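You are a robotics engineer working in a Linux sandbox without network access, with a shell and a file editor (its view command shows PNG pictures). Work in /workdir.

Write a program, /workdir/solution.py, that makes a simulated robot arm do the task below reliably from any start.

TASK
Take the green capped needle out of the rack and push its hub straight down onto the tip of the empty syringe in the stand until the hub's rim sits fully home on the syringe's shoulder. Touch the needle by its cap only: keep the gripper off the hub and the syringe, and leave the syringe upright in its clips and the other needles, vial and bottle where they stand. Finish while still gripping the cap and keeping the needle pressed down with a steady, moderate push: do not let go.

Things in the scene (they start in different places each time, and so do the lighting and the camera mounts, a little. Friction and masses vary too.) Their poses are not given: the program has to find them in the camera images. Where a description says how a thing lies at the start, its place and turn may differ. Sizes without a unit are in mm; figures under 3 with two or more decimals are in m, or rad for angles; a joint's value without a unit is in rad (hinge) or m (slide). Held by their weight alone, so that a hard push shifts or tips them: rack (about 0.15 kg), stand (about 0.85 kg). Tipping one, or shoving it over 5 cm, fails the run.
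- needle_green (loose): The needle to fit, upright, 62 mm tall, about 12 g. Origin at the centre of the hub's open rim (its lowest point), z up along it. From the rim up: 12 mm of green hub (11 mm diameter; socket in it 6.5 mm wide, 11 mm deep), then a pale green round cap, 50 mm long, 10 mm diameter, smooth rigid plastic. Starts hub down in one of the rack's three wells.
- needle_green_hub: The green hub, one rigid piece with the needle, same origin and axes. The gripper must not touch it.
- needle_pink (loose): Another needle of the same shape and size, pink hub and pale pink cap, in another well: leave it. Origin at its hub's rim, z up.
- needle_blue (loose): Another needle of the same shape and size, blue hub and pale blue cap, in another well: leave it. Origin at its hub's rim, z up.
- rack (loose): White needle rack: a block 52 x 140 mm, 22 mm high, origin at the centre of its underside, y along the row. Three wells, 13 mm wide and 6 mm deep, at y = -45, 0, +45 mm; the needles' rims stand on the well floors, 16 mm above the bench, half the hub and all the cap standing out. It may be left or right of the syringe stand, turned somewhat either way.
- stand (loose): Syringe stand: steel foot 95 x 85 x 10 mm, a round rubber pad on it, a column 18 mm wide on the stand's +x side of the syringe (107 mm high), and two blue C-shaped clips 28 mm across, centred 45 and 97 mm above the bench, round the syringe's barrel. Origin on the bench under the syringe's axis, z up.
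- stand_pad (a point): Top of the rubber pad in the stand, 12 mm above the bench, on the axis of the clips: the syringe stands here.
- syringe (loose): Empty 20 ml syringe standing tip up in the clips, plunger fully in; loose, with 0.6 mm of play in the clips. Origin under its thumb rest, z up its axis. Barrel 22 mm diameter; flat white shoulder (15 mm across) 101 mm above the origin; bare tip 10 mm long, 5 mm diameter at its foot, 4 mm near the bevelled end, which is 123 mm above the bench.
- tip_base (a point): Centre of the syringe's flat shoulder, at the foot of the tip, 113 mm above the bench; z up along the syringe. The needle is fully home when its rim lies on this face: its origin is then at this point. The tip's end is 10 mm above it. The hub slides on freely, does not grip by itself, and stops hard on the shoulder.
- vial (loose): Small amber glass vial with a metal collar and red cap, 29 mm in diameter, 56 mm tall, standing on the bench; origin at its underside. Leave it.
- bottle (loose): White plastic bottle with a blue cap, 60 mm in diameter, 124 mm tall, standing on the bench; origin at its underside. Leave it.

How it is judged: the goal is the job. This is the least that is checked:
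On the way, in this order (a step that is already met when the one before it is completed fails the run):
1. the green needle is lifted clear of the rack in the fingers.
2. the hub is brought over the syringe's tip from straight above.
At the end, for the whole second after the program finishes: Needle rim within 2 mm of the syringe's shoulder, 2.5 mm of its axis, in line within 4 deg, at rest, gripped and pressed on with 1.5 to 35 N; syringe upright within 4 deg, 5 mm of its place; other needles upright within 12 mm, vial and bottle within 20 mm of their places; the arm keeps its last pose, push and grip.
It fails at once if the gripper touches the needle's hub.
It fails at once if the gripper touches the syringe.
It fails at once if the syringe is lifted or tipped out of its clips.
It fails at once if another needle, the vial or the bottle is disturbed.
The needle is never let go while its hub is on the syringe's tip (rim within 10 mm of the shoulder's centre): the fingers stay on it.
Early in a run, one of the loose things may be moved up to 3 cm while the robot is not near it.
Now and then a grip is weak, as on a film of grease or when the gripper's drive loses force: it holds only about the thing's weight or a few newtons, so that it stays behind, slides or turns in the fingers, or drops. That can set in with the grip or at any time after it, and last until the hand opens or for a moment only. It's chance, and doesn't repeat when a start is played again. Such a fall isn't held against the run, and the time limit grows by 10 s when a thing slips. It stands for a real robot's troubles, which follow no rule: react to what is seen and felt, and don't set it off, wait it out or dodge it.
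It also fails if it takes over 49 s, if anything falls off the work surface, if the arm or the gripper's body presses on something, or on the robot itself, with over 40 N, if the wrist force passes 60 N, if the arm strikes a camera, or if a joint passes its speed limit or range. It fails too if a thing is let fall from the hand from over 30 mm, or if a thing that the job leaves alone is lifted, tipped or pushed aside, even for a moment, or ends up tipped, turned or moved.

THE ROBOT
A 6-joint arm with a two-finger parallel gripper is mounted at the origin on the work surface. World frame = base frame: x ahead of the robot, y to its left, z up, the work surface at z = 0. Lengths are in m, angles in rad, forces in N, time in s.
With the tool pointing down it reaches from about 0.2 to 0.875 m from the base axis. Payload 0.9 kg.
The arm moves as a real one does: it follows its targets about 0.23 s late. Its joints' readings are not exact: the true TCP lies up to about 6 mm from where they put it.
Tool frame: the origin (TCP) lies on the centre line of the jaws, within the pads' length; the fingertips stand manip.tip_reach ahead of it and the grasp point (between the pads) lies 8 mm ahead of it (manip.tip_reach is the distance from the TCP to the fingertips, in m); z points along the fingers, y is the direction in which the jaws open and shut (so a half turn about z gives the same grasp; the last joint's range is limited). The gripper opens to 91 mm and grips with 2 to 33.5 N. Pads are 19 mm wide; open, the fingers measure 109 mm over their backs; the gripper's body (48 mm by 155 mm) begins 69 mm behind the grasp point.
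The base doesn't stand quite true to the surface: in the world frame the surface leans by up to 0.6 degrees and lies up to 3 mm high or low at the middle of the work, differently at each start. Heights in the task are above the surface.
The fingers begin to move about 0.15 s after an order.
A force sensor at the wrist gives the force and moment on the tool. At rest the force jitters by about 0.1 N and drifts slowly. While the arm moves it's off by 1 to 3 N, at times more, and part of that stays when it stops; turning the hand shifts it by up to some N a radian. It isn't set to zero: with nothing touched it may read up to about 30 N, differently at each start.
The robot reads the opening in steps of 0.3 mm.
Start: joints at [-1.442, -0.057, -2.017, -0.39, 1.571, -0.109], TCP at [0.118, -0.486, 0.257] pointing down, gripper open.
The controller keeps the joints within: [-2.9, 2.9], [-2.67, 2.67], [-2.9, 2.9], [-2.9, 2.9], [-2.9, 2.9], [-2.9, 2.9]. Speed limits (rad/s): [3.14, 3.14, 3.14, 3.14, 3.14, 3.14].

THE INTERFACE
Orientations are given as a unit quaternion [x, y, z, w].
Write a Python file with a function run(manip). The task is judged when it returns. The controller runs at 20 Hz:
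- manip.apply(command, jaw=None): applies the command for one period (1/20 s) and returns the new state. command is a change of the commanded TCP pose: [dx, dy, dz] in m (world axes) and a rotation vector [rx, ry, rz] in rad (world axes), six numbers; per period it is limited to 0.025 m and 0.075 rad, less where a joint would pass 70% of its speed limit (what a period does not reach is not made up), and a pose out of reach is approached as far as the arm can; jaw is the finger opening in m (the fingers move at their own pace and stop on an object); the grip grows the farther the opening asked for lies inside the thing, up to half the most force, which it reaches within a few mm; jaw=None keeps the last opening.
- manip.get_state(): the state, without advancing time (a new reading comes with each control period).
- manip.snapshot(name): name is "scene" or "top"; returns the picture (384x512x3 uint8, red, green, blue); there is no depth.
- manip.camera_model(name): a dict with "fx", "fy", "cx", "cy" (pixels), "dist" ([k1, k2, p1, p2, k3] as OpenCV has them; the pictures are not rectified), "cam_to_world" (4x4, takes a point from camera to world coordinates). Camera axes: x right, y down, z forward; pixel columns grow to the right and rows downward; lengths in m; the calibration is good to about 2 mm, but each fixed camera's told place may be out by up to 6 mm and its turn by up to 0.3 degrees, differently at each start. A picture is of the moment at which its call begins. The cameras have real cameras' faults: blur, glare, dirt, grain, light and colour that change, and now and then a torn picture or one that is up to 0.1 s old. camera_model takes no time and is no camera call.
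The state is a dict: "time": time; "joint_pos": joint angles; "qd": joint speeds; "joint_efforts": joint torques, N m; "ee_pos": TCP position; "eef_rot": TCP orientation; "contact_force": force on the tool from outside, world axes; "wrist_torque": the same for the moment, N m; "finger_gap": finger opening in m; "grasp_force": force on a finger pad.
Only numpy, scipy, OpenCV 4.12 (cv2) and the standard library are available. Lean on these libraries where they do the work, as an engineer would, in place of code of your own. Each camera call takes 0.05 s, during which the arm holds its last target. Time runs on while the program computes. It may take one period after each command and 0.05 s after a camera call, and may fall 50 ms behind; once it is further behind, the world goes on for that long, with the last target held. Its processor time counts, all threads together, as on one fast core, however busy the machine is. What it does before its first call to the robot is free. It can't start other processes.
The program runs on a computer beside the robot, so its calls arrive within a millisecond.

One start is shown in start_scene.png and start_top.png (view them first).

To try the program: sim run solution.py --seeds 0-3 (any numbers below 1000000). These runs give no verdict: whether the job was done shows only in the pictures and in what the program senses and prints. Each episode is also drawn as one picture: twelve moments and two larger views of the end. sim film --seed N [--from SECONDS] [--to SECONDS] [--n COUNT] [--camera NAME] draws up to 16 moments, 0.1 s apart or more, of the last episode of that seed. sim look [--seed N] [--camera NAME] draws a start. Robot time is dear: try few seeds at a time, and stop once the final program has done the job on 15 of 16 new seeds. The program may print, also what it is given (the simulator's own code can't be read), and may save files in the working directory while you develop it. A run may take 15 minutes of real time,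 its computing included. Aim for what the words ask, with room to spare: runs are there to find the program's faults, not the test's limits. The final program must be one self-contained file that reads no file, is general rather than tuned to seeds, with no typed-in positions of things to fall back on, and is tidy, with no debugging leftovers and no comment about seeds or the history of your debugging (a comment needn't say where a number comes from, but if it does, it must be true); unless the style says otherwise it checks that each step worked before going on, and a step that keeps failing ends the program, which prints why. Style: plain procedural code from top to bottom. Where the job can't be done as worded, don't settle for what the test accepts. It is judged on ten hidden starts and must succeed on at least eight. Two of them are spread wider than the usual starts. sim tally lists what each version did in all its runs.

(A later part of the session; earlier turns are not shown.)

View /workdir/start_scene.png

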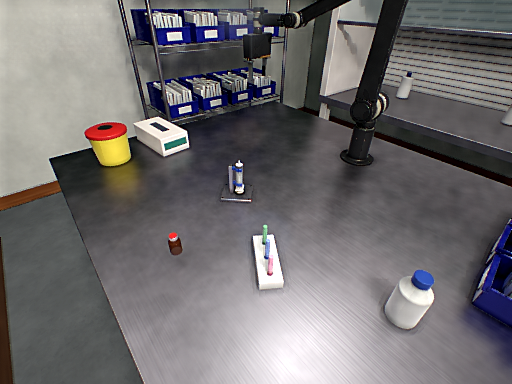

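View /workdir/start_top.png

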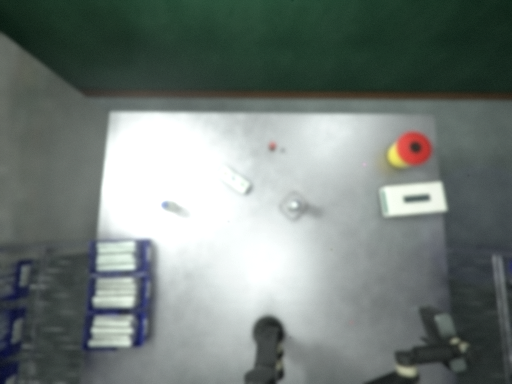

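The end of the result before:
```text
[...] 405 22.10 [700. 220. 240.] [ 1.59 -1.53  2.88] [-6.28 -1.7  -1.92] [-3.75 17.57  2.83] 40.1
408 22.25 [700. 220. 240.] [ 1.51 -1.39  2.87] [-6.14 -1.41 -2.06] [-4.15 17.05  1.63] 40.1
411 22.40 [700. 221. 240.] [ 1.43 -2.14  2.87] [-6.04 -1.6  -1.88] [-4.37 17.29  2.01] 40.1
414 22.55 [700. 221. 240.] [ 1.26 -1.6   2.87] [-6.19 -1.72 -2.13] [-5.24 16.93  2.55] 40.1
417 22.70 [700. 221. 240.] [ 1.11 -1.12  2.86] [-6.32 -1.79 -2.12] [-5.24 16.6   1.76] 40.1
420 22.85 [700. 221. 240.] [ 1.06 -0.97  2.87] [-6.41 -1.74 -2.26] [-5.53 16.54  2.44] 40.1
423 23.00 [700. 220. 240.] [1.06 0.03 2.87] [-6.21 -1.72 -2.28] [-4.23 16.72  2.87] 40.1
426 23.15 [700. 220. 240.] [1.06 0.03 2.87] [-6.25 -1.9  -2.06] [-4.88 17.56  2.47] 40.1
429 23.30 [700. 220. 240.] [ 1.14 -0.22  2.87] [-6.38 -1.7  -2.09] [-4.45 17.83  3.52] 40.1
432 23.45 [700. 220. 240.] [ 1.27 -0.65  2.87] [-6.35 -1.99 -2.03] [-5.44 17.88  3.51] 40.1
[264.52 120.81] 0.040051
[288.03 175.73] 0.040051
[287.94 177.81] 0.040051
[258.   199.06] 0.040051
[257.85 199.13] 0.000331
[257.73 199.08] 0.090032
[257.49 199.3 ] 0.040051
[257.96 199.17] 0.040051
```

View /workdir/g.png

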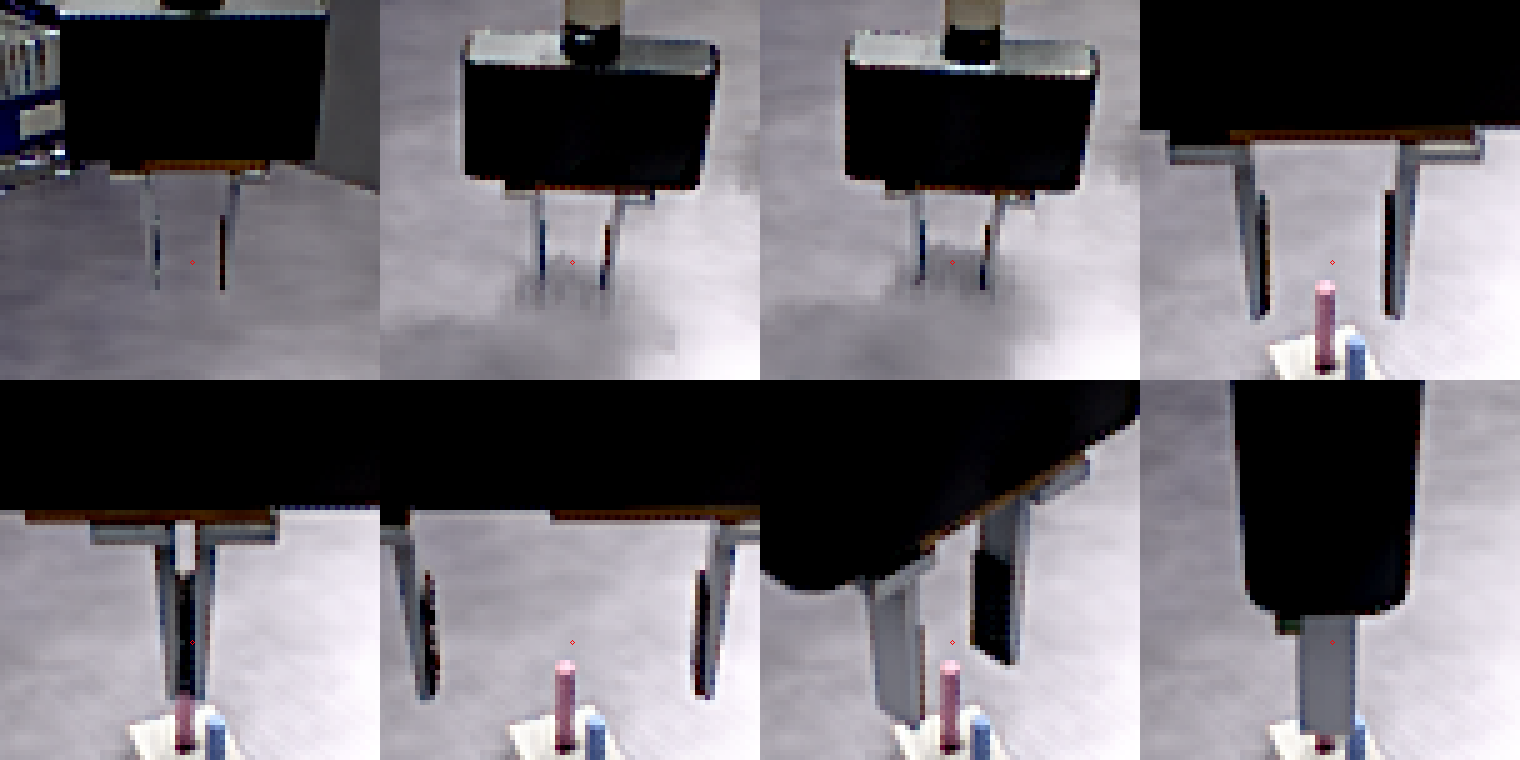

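```bash
cd /workdir; cat > vis.py <<'E'
import cv2
import numpy as np
from scipy.spatial.transform import Rotation

MM = 1e-3
UP = np.array([0.0, 0.0, 1.0])
SUB = 6
GRID = 2.5 * MM
AREA = (0.25, 0.85, -0.48, 0.48)

def project(cam, points):
    pose = cam["cam_to_world"]
    q = (points - pose[:3, 3]) @ pose[:3, :3]
    xy = q[..., :2] / q[..., 2:]
    r2 = (xy * xy).sum(-1, keepdims=True)
    k1, k2 = cam["dist"][:2]
    return xy * (1 + k1 * r2 + k2 * r2 * r2) * [cam["fx"], cam["fy"]] + [cam["cx"], cam["cy"]]

def view_axes(cam, point):
    ray = point - cam["cam_to_world"][:3, 3]
    ray /= np.linalg.norm(ray)
    side = np.cross(ray, UP)
    side /= np.linalg.norm(side)
    return ray, side, np.cross(UP, side)

def colour_maps(image):
    r, g, b = cv2.split(np.log(cv2.GaussianBlur(image, (0, 0), 0.7) + 20))
    return {"green": np.minimum(g - r, g - b) , "pink": r - g, "blue": b - (r + g) / 2, "light": (r+g+b)/3}

def narrow(feature, width):
    return cv2.morphologyEx(feature, cv2.MORPH_TOPHAT, np.ones((1, width), np.uint8))

def plan_view(cam, feature, heights):
    x0, x1, y0, y1 = AREA
    size = (round((x1 - x0) / GRID), round((y1 - y0) / GRID))
    corners = np.float32([[0, 0], [size[0], 0], size, [0, size[1]]])
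    views = []
    for z in heights:
        world = np.c_[corners * GRID + [x0, y0], np.full(4, z * MM)]
        ideal = project(dict(cam,dist=np.zeros(5)), world)
        warp = cv2.getPerspectiveTransform(corners, np.float32(ideal))
        views.append(cv2.warpPerspective(feature, warp, size, flags=cv2.INTER_LINEAR | cv2.WARP_INVERSE_MAP))
    return np.array(views)

def cell_point(cell):
    return np.array([AREA[0] + cell[0] * GRID, AREA[2] + cell[1] * GRID, 0.0])

def spot_rack(cam, image):
    maps = colour_maps(image)
    score = {}
    for name in ("green", "pink", "blue"):
        v = plan_view(cam, np.sqrt(narrow(maps[name], 11)), [24,30,36,42,48,54,60,66,72,77, 4, 96])
        score[name] = v[:10].mean(0) - 0.5*v[:10].std(0) - 0.3*v[10:].max(0)
    g = score["green"]
    peaks = np.argwhere((g == cv2.dilate(g, np.ones((9, 9)))) )
    peaks = peaks[np.argsort(-g[tuple(peaks.T)])[:8]]
    yaw = np.radians(np.arange(0, 360, 2))
    row = np.c_[np.cos(yaw), np.sin(yaw)] * 45*MM / GRID
    best=[]
    sp={k:cv2.dilate(v,np.ones((3,3))) for k,v in score.items()}
    for cell in peaks[:, ::-1]:
        for pink, blue in ((1, 2), (2, 1), (1, -1)):
            at = lambda name, k: cv2.remap(sp[name], np.float32(cell + k * row)[None], None, cv2.INTER_LINEAR)[0]
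            total = np.cbrt(g[cell[1], cell[0]] * at("pink", pink).clip(0) * at("blue", blue).clip(0))
            i = total.argmax()
            best.append((total[i], cell_point(cell), yaw[i], (pink, blue)))
    best.sort(key=lambda b:-b[0])
    other=max(b[0] for b in best if np.linalg.norm(b[1]-best[0][1])>.03)
    return best[0]+(other,)

def spot_syringe(cam, image):
    maps = colour_maps(image)
    blue = narrow(maps["blue"], 21)
    blue = np.minimum(blue, cv2.morphologyEx(maps["blue"], cv2.MORPH_TOPHAT, np.ones((11, 1), np.uint8)))
    wide = cv2.blur(blue, (5, 3))
    lowb = cv2.dilate(cv2.blur(blue,(2,3)), np.ones((3, 11)))
    top, = plan_view(cam, wide, [90])
    low, = plan_view(cam, lowb, [40])
    sh, = plan_view(cam, cv2.blur(blue,(3,3)), [114])
    light = plan_view(cam, cv2.blur(maps["light"], (3, 1)), [112, 99])
    s = np.cbrt((top - sh).clip(0) * np.minimum(low,2*top) * (light[0] - light[1]).clip(0))
    _, peak, _, cell = cv2.minMaxLoc(s)
    s2=cv2.circle(s.copy(),cell,14,0,-1)
    return peak, cell_point(cell), s2.max(), cell_point(cv2.minMaxLoc(s2)[3])
E
cat > t1.py <<'E'
import pickle,glob,time
from vis import *
np.set_printoptions(precision=3,suppress=True,linewidth=200)
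fs=sorted(glob.glob('d/p*.pkl'),key=lambda f:int(f[3:].split('_')[0]))
D=[pickle.load(open(f,'rb'))['scene'] for f in fs]
D=[(c,np.float32(np.mean(i[:5],0))) for c,i in D]
if __name__=='__main__':
  for cam,im in D:
    t=time.process_time();r=spot_rack(cam,im);t1=time.process_time();s=spot_syringe(cam,im)
    print('%.2f %.2f'%(r[0],r[4]),r[1],round(np.degrees(r[2])),r[3],project(cam,r[1]+[0,0,.05]).round(),'| %.2f %.2f'%(s[0],s[2]),s[1],s[3],project(cam,s[1]+[0,0,.113]).round(1),'%.2f %.2f'%(t1-t,time.process_time()-t1))
E
python3 t1.py; python3 -c "
import pickle,numpy as np
c,l,s=pickle.load(open('/workdir/d/e1.pkl','rb'))
for x,_ in s: print(x['joint_pos'].round(2))"
```

```text
0.56 0.22 [ 0.497 -0.302  0.   ] 110 (1, -1) [205. 144.] | 1.20 0.33 [0.58  0.153 0.   ] [ 0.613 -0.367  0.   ] [283.3 203.4] 0.06 0.01
0.49 0.18 [0.57  0.205 0.   ] 238 (2, 1) [298. 238.] | 0.86 0.23 [ 0.538 -0.122  0.   ] [ 0.598 -0.392  0.   ] [230.4 155.3] 0.06 0.01
0.54 0.34 [ 0.415 -0.205  0.   ] 78 (1, 2) [254. 151.] | 1.06 0.25 [0.502 0.283 0.   ] [ 0.62 -0.38  0.  ] [360.  230.5] 0.06 0.01
0.53 0.19 [0.585 0.185 0.   ] 264 (1, 2) [297. 232.] | 0.87 0.34 [ 0.703 -0.147  0.   ] [ 0.728 -0.075  0.   ] [184.6 171. ] 0.06 0.01
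0.34 0.19 [ 0.575 -0.265  0.   ] 286 (1, -1) [202. 157.] | 0.84 0.23 [0.545 0.088 0.   ] [ 0.578 -0.38   0.   ] [281.4 186.2] 0.06 0.01
0.56 0.23 [0.61  0.162 0.   ] 250 (2, 1) [270. 234.] | 0.96 0.61 [ 0.562 -0.285  0.   ] [ 0.545 -0.397  0.   ] [189.1 144.3] 0.06 0.01
0.54 0.17 [0.492 0.275 0.   ] 268 (1, 2) [342. 237.] | 0.96 0.29 [ 0.57  -0.105  0.   ] [ 0.575 -0.392  0.   ] [222.8 160.4] 0.06 0.01
0.65 0.18 [0.325 0.368 0.   ] 314 (1, 2) [419. 227.] | 0.77 0.30 [ 0.593 -0.062  0.   ] [ 0.575 -0.38   0.   ] [227.8 179. ] 0.06 0.01
0.64 0.17 [ 0.66  -0.137  0.   ] 268 (1, -1) [198. 187.] | 0.83 0.34 [0.61  0.248 0.   ] [ 0.573 -0.377  0.   ] [315.7 241.2] 0.06 0.01
0.53 0.28 [ 0.505 -0.117  0.   ] 290 (1, 2) [244. 172.] | 0.63 0.19 [0.53 0.14 0.  ] [ 0.598 -0.372  0.   ] [298.  197.5] 0.06 0.01
0.60 0.21 [0.525 0.233 0.   ] 268 (2, 1) [326. 229.] | 0.78 0.40 [ 0.588 -0.197  0.   ] [ 0.585 -0.377  0.   ] [209.9 143.6] 0.06 0.01
0.68 0.17 [0.647 0.075 0.   ] 36 (2, 1) [237. 221.] | 0.90 0.32 [ 0.52  -0.172  0.   ] [ 0.568 -0.105  0.   ] [223.5 147.7] 0.06 0.01
[-1.44 -0.05 -2.02 -0.39  1.57 -0.11]
[-0.39 -0.28 -2.35 -0.5   1.56  1.94]
[-0.15  0.16 -2.62 -1.2   1.56  2.3 ]
[-0.15  0.2  -2.62 -1.26  1.56  2.29]
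[ 0.23  0.52 -1.33 -0.28  1.57  2.55]
[ 0.23  0.52 -1.33 -0.28  1.56  2.54]
[ 0.23  0.52 -1.33 -0.28  1.56  2.54]
[ 0.23  0.52 -1.34 -0.29  1.56  1.76]
[ 0.23  0.52 -1.34 -0.3   1.57  0.97]
```

```bash
cd /workdir; sed -i 's/"blue": b - (r + g) \/ 2/"blue": b - np.maximum(r, g)/; s/AREA = .*/AREA = (0.2, 0.87, -0.5, 0.5)/' vis.py; python3 t1.py
cat >> vis.py <<'E'

RING = np.array([[np.cos(a), np.sin(a), 0.0] for a in np.linspace(0, 2 * np.pi, 20, endpoint=False)])
PSF = dict(a=0.8, s1=0.45, s2=1.1)

def discs(*levels):
    return np.vstack([RING * r + UP * z for r, z in levels])

def box(xs, ys, zs):
    return np.array([[x, y, z] for x in xs for y in ys for z in zs], float)

def place(parts, origin, axes=np.eye(3)):
    return [(name, origin + (pts * MM) @ axes.T) for name, pts in parts]

def turn(yaw):
    return Rotation.from_rotvec(UP * yaw).as_matrix()

def coverage(cam, parts, corner, size, blur):
    names = list(dict.fromkeys(name for name, _ in parts))
    canvas = np.zeros((size[1] * SUB, size[0] * SUB), np.uint8)
    for name, pts in parts:
        uv = ((project(cam, pts) - corner + 0.5) * SUB - 0.5) * 16
        cv2.fillConvexPoly(canvas, cv2.convexHull(np.int32(uv.round())), names.index(name) + 1, cv2.LINE_8, 4)
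    layers = []
    for i in range(len(names)):
        a = cv2.resize(cv2.compare(canvas, i + 1, cv2.CMP_EQ), size, interpolation=cv2.INTER_AREA)
        a = cv2.GaussianBlur(np.float32(a) / 255, (0, 0), PSF['s1'])
        a = a + PSF['a'] * (a - cv2.GaussianBlur(a, (0, 0), PSF['s2']))
        layers.append(cv2.GaussianBlur(a, (0, 0), blur) if blur else a)
    return names, np.stack(layers, -1)

def fit(cam, image, model, start, steps, region, blurs, backdrop=None, iters=4, margin=2.5):
    """model(p)->parts ; region(p)-> 3d points whose hull is compared"""
    p = np.array(start, float)
    for blur in blurs:
        outline = project(cam, region(p))
        pad = margin + blur
        corner = np.maximum(np.floor(outline.min(0) - pad - 2), 0).astype(int)
        far = np.minimum(np.ceil(outline.max(0) + pad + 3), image.shape[1::-1]).astype(int)
        size = tuple(int(n) for n in far - corner)
        mask = np.zeros(size[::-1], np.uint8)
        hull = cv2.convexHull(np.int32((outline - corner).round()))
        cv2.fillConvexPoly(mask, hull, 1)
        mask = cv2.distanceTransform(1 - mask, cv2.DIST_L2, 3) <= pad
        def crop(im):
            if blur: im = cv2.GaussianBlur(im[corner[1]:far[1], corner[0]:far[0]], (0, 0), blur)
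            else: im = im[corner[1]:far[1], corner[0]:far[0]]
            return im[mask]
        seen = crop(image)
        v, u = np.nonzero(mask)
        plain = np.c_[np.ones(len(u)), u / size[0] - 0.5, v / size[1] - 0.5]
        if backdrop is not None:
            plain = np.c_[plain, crop(backdrop).mean(1) / 100]
        def explain(q, w):
            names, layers = coverage(cam, model(q), corner, size, blur)
            layers = layers[mask]
            basis = np.c_[layers, plain * (1 - layers.sum(1, keepdims=True))]
            wb = basis * w[:, None]
            colours = np.linalg.solve(wb.T @ basis + 1e-3 * np.eye(basis.shape[1]), wb.T @ seen)
            return seen - (basis @ colours).clip(0,255), dict(zip(names, colours))
        w = np.ones(len(u))
        for _ in range(iters):
            res, colours = explain(p, w)
            size_ = np.linalg.norm(res, axis=1)
            w = 1 / (1 + (size_ / (2.5 * np.median(size_) + 3)) ** 2)
            jac = np.stack([((explain(p + d, w)[0] - explain(p - d, w)[0]) / 2 * np.sqrt(w)[:, None]).ravel() for d in np.diag(steps)], 1)
            delta = -np.linalg.lstsq(jac, (res * np.sqrt(w)[:, None]).ravel(), rcond=None)[0]
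            delta = delta.clip(-3 - 3*blur, 3 + 3*blur)
            p += delta * steps
            if np.abs(delta).max() < 0.1: break
    res, colours = explain(p, w)
    dbg = np.zeros((2,)+mask.shape+(3,)); dbg[0][mask]=seen; dbg[1][mask]=seen-res
    return p, colours, 1 - (res**2).sum() / ((seen - seen.mean(0))**2).sum(), dbg

def needle_parts(c, sunk=0):
    return [(c+" hub", discs((5.5, sunk), (5.5, 12))), (c+" cap", discs((5, 12), (5, 62))), (c+" top", discs((5, 62)))]

def rack_model(cam, p, wells):
    axes = turn(p[2]); green = np.array([p[0], p[1], 0])
    row = axes[:, 0] * 45 * MM
    slots = {"green": 0, "pink": wells[0], "blue": wells[1]}
    centre = green + row * np.mean(list(slots.values()))
    eye = cam["cam_to_world"][:3, 3]
    sx, sy = np.sign((eye - centre) @ axes)[:2]
    parts = place([("end", box([70*sx], [-26, 26], [0, 22])), ("side", box([-70, 70], [26*sy], [0, 22])), ("deck", box([-70, 70], [-26, 26], [22]))], centre, axes)
    for c in sorted(slots, key=lambda c: slots[c] * sx):
        parts += place([(c+" hub", discs((6.5, 6)))] + needle_parts(c, 6), green + row * slots[c] + 16 * MM * UP)
    return parts

G = dict(body_z=-61, cr=10, bx=24, by=77.5, padt=3, padz=-21, ft=6.5, fr=10, plate_y=31, plate_z0=-53, plate_x=12, fx=9.5, tip=19)
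def hand_parts(gap, G=G):
    parts = []
    h = gap / MM / 2
    for s in (1, -1):
        parts += [("finger", np.vstack([box([-G['fx'], G['fx']], [s*(h+G['padt']), s*(h+G['ft'])], [G['tip']]), box([-G['fx'], G['fx']], [s*(h+G['padt']), s*(h+G['fr'])], [-55])])),
                  ("pad", box([-G['fx'], G['fx']], [s*h, s*(h+G['padt'])], [G['tip'], G['padz']])),
                  ("plate", box([-G['plate_x'], G['plate_x']], [s*(h+G['padt']), s*(h+G['plate_y'])], [G['plate_z0'], -60]))]
    r=G['cr']
    corners = box([-G['bx']+r, G['bx']-r], [-G['by']+r, G['by']-r], [G['body_z'], -140])
    parts.append(("body", (corners[:, None] + RING * r).reshape(-1, 3)))
    return parts

S = dict(clip_r=14, clip_h=4, gap=50, cone_z=110, seal_z=108, bar_r=11, col0=18, col1=30, top_r=7.5, seal_lo=100, tip_r=2.0)
def syringe_model(cam, p, S=S):
    origin = np.array([p[0], p[1], 0]); axes = turn(p[2])
    eye = (cam["cam_to_world"][:3, 3] - origin) @ axes
    a = np.radians(np.linspace(-180 + S['gap'], 180 - S['gap'], 13))
    rim = np.c_[np.cos(a), np.sin(a), 0*a]
    back, front = [], []
    for pair in zip(rim, rim[1:]):
        pts = np.array([d * r + UP * z for d in pair for r in (11.3, S['clip_r']) for z in (97 - S['clip_h'], 97 + S['clip_h'])])
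        (front if sum(pair) @ eye > 0 else back).append(("clip", pts))
    R=S['bar_r']
    arm = [("clip", box([12, S['col0']], [-5, 5], [97 - S['clip_h'], 97 + S['clip_h']]))]
    col = [("column", box([S['col0'], S['col1']], [-9, 9], [50, 107])), ("column top", box([S['col0'], S['col1']], [-9, 9], [107]))]
    syr = back + [("barrel", discs((R, 50), (R, 100))), ("seal", discs((R, S['seal_lo']), (R, S['seal_z'])))] + front + [
        ("cone", discs((R, S['seal_z']), (R, S['cone_z']), (S['top_r'], 113))), ("shoulder", discs((S['top_r'], 113))), ("tip", discs((2.5, 113), (S['tip_r'], 123)))]
    return place(syr + arm + col if eye[0] > 0 else col + arm + syr, origin, axes)
E
cat > t2.py <<'E'
from t1 import *
def tile(dbgs,fn,z=5,n=4):
    H=max(d.shape[1] for d in dbgs);W=max(d.shape[2] for d in dbgs)
    T=[np.hstack([np.pad(x,((0,H-x.shape[0]),(0,W-x.shape[1]),(0,0))) for x in d]) for d in dbgs]
    while len(T)%n:T.append(T[0]*0)
    im=np.vstack([np.hstack(T[i:i+n]) for i in range(0,len(T),n)])
    cv2.imwrite(fn,cv2.resize(np.uint8(255*(im.clip(0,255)/255)**.8)[:,:,::-1],None,fx=z,fy=z,interpolation=0))
def fit_syr(cam,im,c,S=S):
    reg=lambda p: np.array([p[0],p[1],0])+discs((14,93),(14,101),(3,123))*MM
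    mod=lambda p: syringe_model(cam,p,S)
    cands=[fit(cam,im,mod,[c[0],c[1],y],[.5*MM,.5*MM,.1],reg,[1.0],iters=2) for y in np.radians([-60,-20,20,60,120,180,240])]
    p=max(cands,key=lambda r:r[2])[0]
    return fit(cam,im,mod,p,[.5*MM,.5*MM,.1],reg,[0.6,0],iters=5)
if __name__=='__main__':
  A=[];B=[]
  for cam,im in D:
    r=spot_rack(cam,im);s=spot_syringe(cam,im)
    t=time.process_time()
    mod=lambda p: rack_model(cam,p,r[3])
    p,col,q,d=fit(cam,im,mod,[*r[1][:2],r[2]],[.7*MM,.7*MM,.015],lambda p:np.vstack([x for _,x in mod(p)]),[1.2,0.5]);A.append(d)
    t1=time.process_time()
    p2,col2,q2,d=fit_syr(cam,im,s[1]);B.append(d)
    print((p[:2]-r[1][:2])*1e3,'%.1f'%np.degrees(p[2]-r[2]),'%.2f'%q,(p2[:2]-s[1][:2])*1e3,round(np.degrees(p2[2])),'%.2f'%q2,'%.2f %.2f'%(t1-t,time.process_time()-t1))
  tile(A,'a.png',3,3);tile(B,'b.png',8)
E
OMP_NUM_THREADS=1 python3 t2.py
```

View /workdir/a.png

View /workdir/b.png

```text
0.55 0.26 [ 0.497 -0.302  0.   ] 110 (1, -1) [205. 144.] | 1.12 0.24 [0.58  0.152 0.   ] [0.31  0.498 0.   ] [283.3 203.4] 0.10 0.02
0.48 0.18 [0.57  0.205 0.   ] 238 (2, 1) [298. 238.] | 0.75 0.18 [ 0.538 -0.122  0.   ] [ 0.583 -0.052  0.   ] [230.4 155.3] 0.09 0.02
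0.53 0.36 [ 0.415 -0.205  0.   ] 78 (1, 2) [254. 151.] | 0.95 0.24 [0.502 0.282 0.   ] [0.283 0.495 0.   ] [360.  230.5] 0.09 0.02
0.51 0.19 [0.585 0.185 0.   ] 264 (1, 2) [297. 232.] | 0.75 0.32 [ 0.703 -0.148  0.   ] [ 0.728 -0.075  0.   ] [184.6 171. ] 0.10 0.02
0.34 0.23 [ 0.575 -0.265  0.   ] 286 (1, -1) [202. 157.] | 0.72 0.30 [0.545 0.085 0.   ] [0.312 0.498 0.   ] [280.8 185.7] 0.09 0.02
0.55 0.22 [0.61  0.162 0.   ] 250 (2, 1) [270. 234.] | 0.90 0.26 [ 0.562 -0.285  0.   ] [ 0.6   -0.198  0.   ] [189.1 144.3] 0.10 0.02
0.54 0.17 [0.492 0.275 0.   ] 268 (1, 2) [342. 237.] | 0.98 0.26 [ 0.57  -0.105  0.   ] [ 0.613 -0.037  0.   ] [222.8 160.4] 0.11 0.02
0.63 0.21 [0.325 0.368 0.   ] 314 (1, 2) [419. 227.] | 0.71 0.54 [ 0.593 -0.062  0.   ] [0.21  0.498 0.   ] [227.8 179. ] 0.09 0.02
0.64 0.18 [ 0.66  -0.138  0.   ] 268 (1, -1) [198. 187.] | 0.78 0.21 [0.61  0.248 0.   ] [ 0.673 -0.078  0.   ] [315.7 241.2] 0.09 0.02
0.53 0.32 [ 0.505 -0.117  0.   ] 290 (1, 2) [244. 172.] | 0.60 0.23 [0.528 0.14  0.   ] [0.34  0.498 0.   ] [298.7 197.1] 0.10 0.02
0.58 0.21 [0.525 0.233 0.   ] 270 (2, 1) [326. 229.] | 0.71 0.18 [ 0.588 -0.198  0.   ] [0.263 0.498 0.   ] [209.9 143.6] 0.10 0.02
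0.68 0.18 [0.647 0.075 0.   ] 36 (2, 1) [237. 221.] | 0.90 0.45 [ 0.52  -0.172  0.   ] [0.21 0.49 0.  ] [223.5 147.7] 0.10 0.02
[5.942 8.189] 1.1 0.91 [-3.11  -3.378] 33 0.67 0.23 0.34
[3.081 1.819] -1.9 0.87 [-4.09  -1.708] -9 0.79 0.26 0.41
[-1.772 -3.022] 3.4 0.92 [0.131 2.511] 267 0.52 0.23 0.44
[-1.76  -0.692] -0.6 0.84 [-3.066 -3.013] -15 0.83 0.28 0.38
[0.75  2.035] -2.9 0.96 [-6.503  1.946] 42 0.85 0.16 0.37
[2.698 1.491] -2.0 0.87 [-1.536 -1.598] -21 0.79 0.28 0.35
[0.798 0.097] -0.5 0.90 [ 1.679 -0.918] -17 0.71 0.40 0.37
[0.507 0.673] -3.2 0.84 [4.433 0.368] 30 0.72 0.36 0.35
[0.442 0.289] 1.8 0.92 [-3.351 -4.828] -27 0.86 0.28 0.44
[1.878 4.52 ] -2.0 0.90 [ 2.848 -5.4  ] 25 0.78 0.24 0.35
[-0.112  0.808] -0.9 0.92 [ 4.911 -3.082] 41 0.81 0.31 0.38
[0.188 0.728] -1.0 0.85 [0.286 1.119] -44 0.55 0.38 0.41
```

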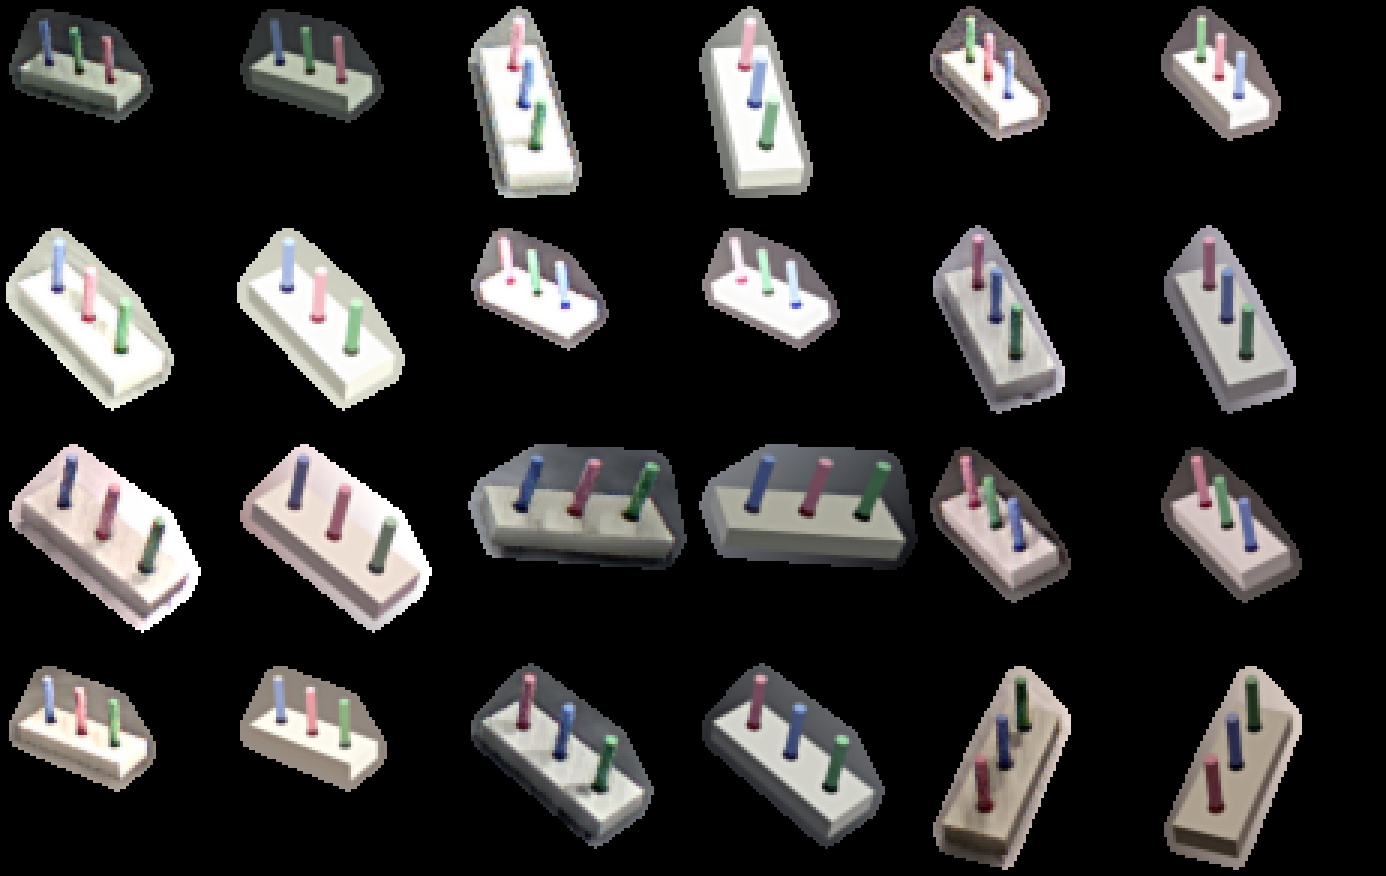

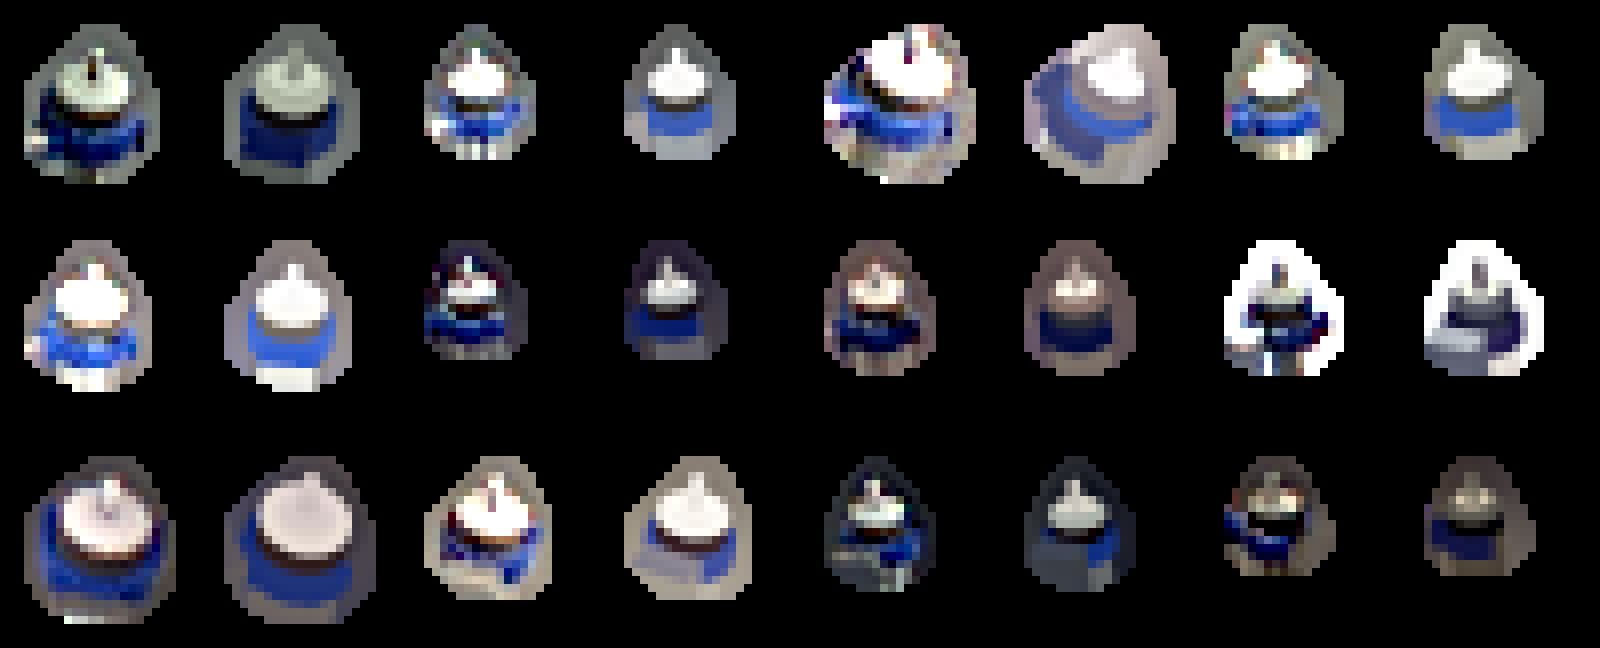

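```bash
cd /workdir; cat > t3.py <<'E'
from t2 import *
import vis
from scipy.optimize import minimize
cam,log,shots=pickle.load(open('d/e1.pkl','rb'))
back=np.float32(np.mean(shots[0][1],0))
def fit_hand(k,G,p0=(0,0),blurs=(2.5,0.6),iters=4):
    s,ims=shots[k];im=np.float32(np.mean(ims,0));R=Rotation.from_quat(s['eef_rot']).as_matrix()
    ray,side,fw=view_axes(cam,s['ee_pos']);up=np.cross(side,ray)
    o=lambda p:s['ee_pos']+p[0]*side+p[1]*up
    parts=hand_parts(s['finger_gap'],G)
    reg=np.vstack([box([-24,24],[-82,82],[-61,-90]),box([-10,10],[-12-s['finger_gap']*500,12+s['finger_gap']*500],[22])])*MM@R.T
    return fit(cam,im,lambda p:place(parts,o(p),R),p0,[.7*MM]*2,lambda p:o(p)+reg,blurs,back,iters=iters)
ks=[2,4,5]
P={k:fit_hand(k,G)[0] for k in range(1,7)};print({k:v*1e3 for k,v in P.items()})
def cost(G,it=0): return sum(1-fit_hand(k,G,P[k],[0],it)[2] for k in ks)
for rep in range(3):
  for d,key,st in [(PSF,'a',.2),(PSF,'s1',.06),(PSF,'s2',.15)]+[(G,k,.5 if k in('padt','ft','fr') else 1.) for k in G if k not in('tip','fx')]:
    c=cost(G)
    for sg in(1,-1):
        for _ in range(5):
            d[key]+=sg*st;c2=cost(G)
            if c2<c-1e-6:c=c2
            else:d[key]-=sg*st;break
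  P={k:fit_hand(k,G,P[k],[0])[0] for k in P}
  print(c,PSF,G,{k:v*1e3 for k,v in P.items()})
tile([fit_hand(k,G,P[k],[0])[3] for k in (2,4,5,6)],'a.png',4,2)
E
OMP_NUM_THREADS=1 python3 t3.py
```

View /workdir/a.png

```text
{1: array([-1.872,  8.746]), 2: array([0.754, 8.94 ]), 3: array([1.061, 7.509]), 4: array([-2.19 ,  4.124]), 5: array([-2.113,  3.302]), 6: array([-2.039,  4.242])}
0.22136145153752906 {'a': -0.19999999999999996, 's1': 0.7500000000000002, 's2': 1.8499999999999996} {'body_z': -65.0, 'cr': 15.0, 'bx': 22.0, 'by': 75.5, 'padt': 2.5, 'padz': -16.0, 'ft': 6.0, 'fr': 10.5, 'plate_y': 29.0, 'plate_z0': -48.0, 'plate_x': 15.0, 'fx': 9.5, 'tip': 19} {1: array([-1.427,  5.649]), 2: array([0.489, 5.674]), 3: array([0.604, 5.106]), 4: array([-2.112,  3.176]), 5: array([-2.047,  3.013]), 6: array([-2.063,  2.53 ])}
0.17295580536713384 {'a': 0.20000000000000007, 's1': 0.5700000000000001, 's2': 1.1} {'body_z': -65.0, 'cr': 14.0, 'bx': 22.0, 'by': 75.5, 'padt': 2.5, 'padz': -18.0, 'ft': 6.0, 'fr': 10.5, 'plate_y': 28.0, 'plate_z0': -48.0, 'plate_x': 15.0, 'fx': 9.5, 'tip': 19} {1: array([-1.072,  4.706]), 2: array([0.426, 4.23 ]), 3: array([0.593, 4.722]), 4: array([-2.167,  2.663]), 5: array([-2.035,  2.993]), 6: array([-2.125,  1.992])}
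0.17139766963172043 {'a': 5.551115123125783e-17, 's1': 0.51, 's2': 1.1} {'body_z': -66.0, 'cr': 14.0, 'bx': 23.0, 'by': 75.5, 'padt': 2.5, 'padz': -19.0, 'ft': 6.0, 'fr': 10.5, 'plate_y': 28.0, 'plate_z0': -49.0, 'plate_x': 16.0, 'fx': 9.5, 'tip': 19} {1: array([-0.81 ,  3.943]), 2: array([0.461, 3.69 ]), 3: array([0.586, 4.442]), 4: array([-2.204,  2.295]), 5: array([-2.029,  2.994]), 6: array([-2.172,  1.686])}
```

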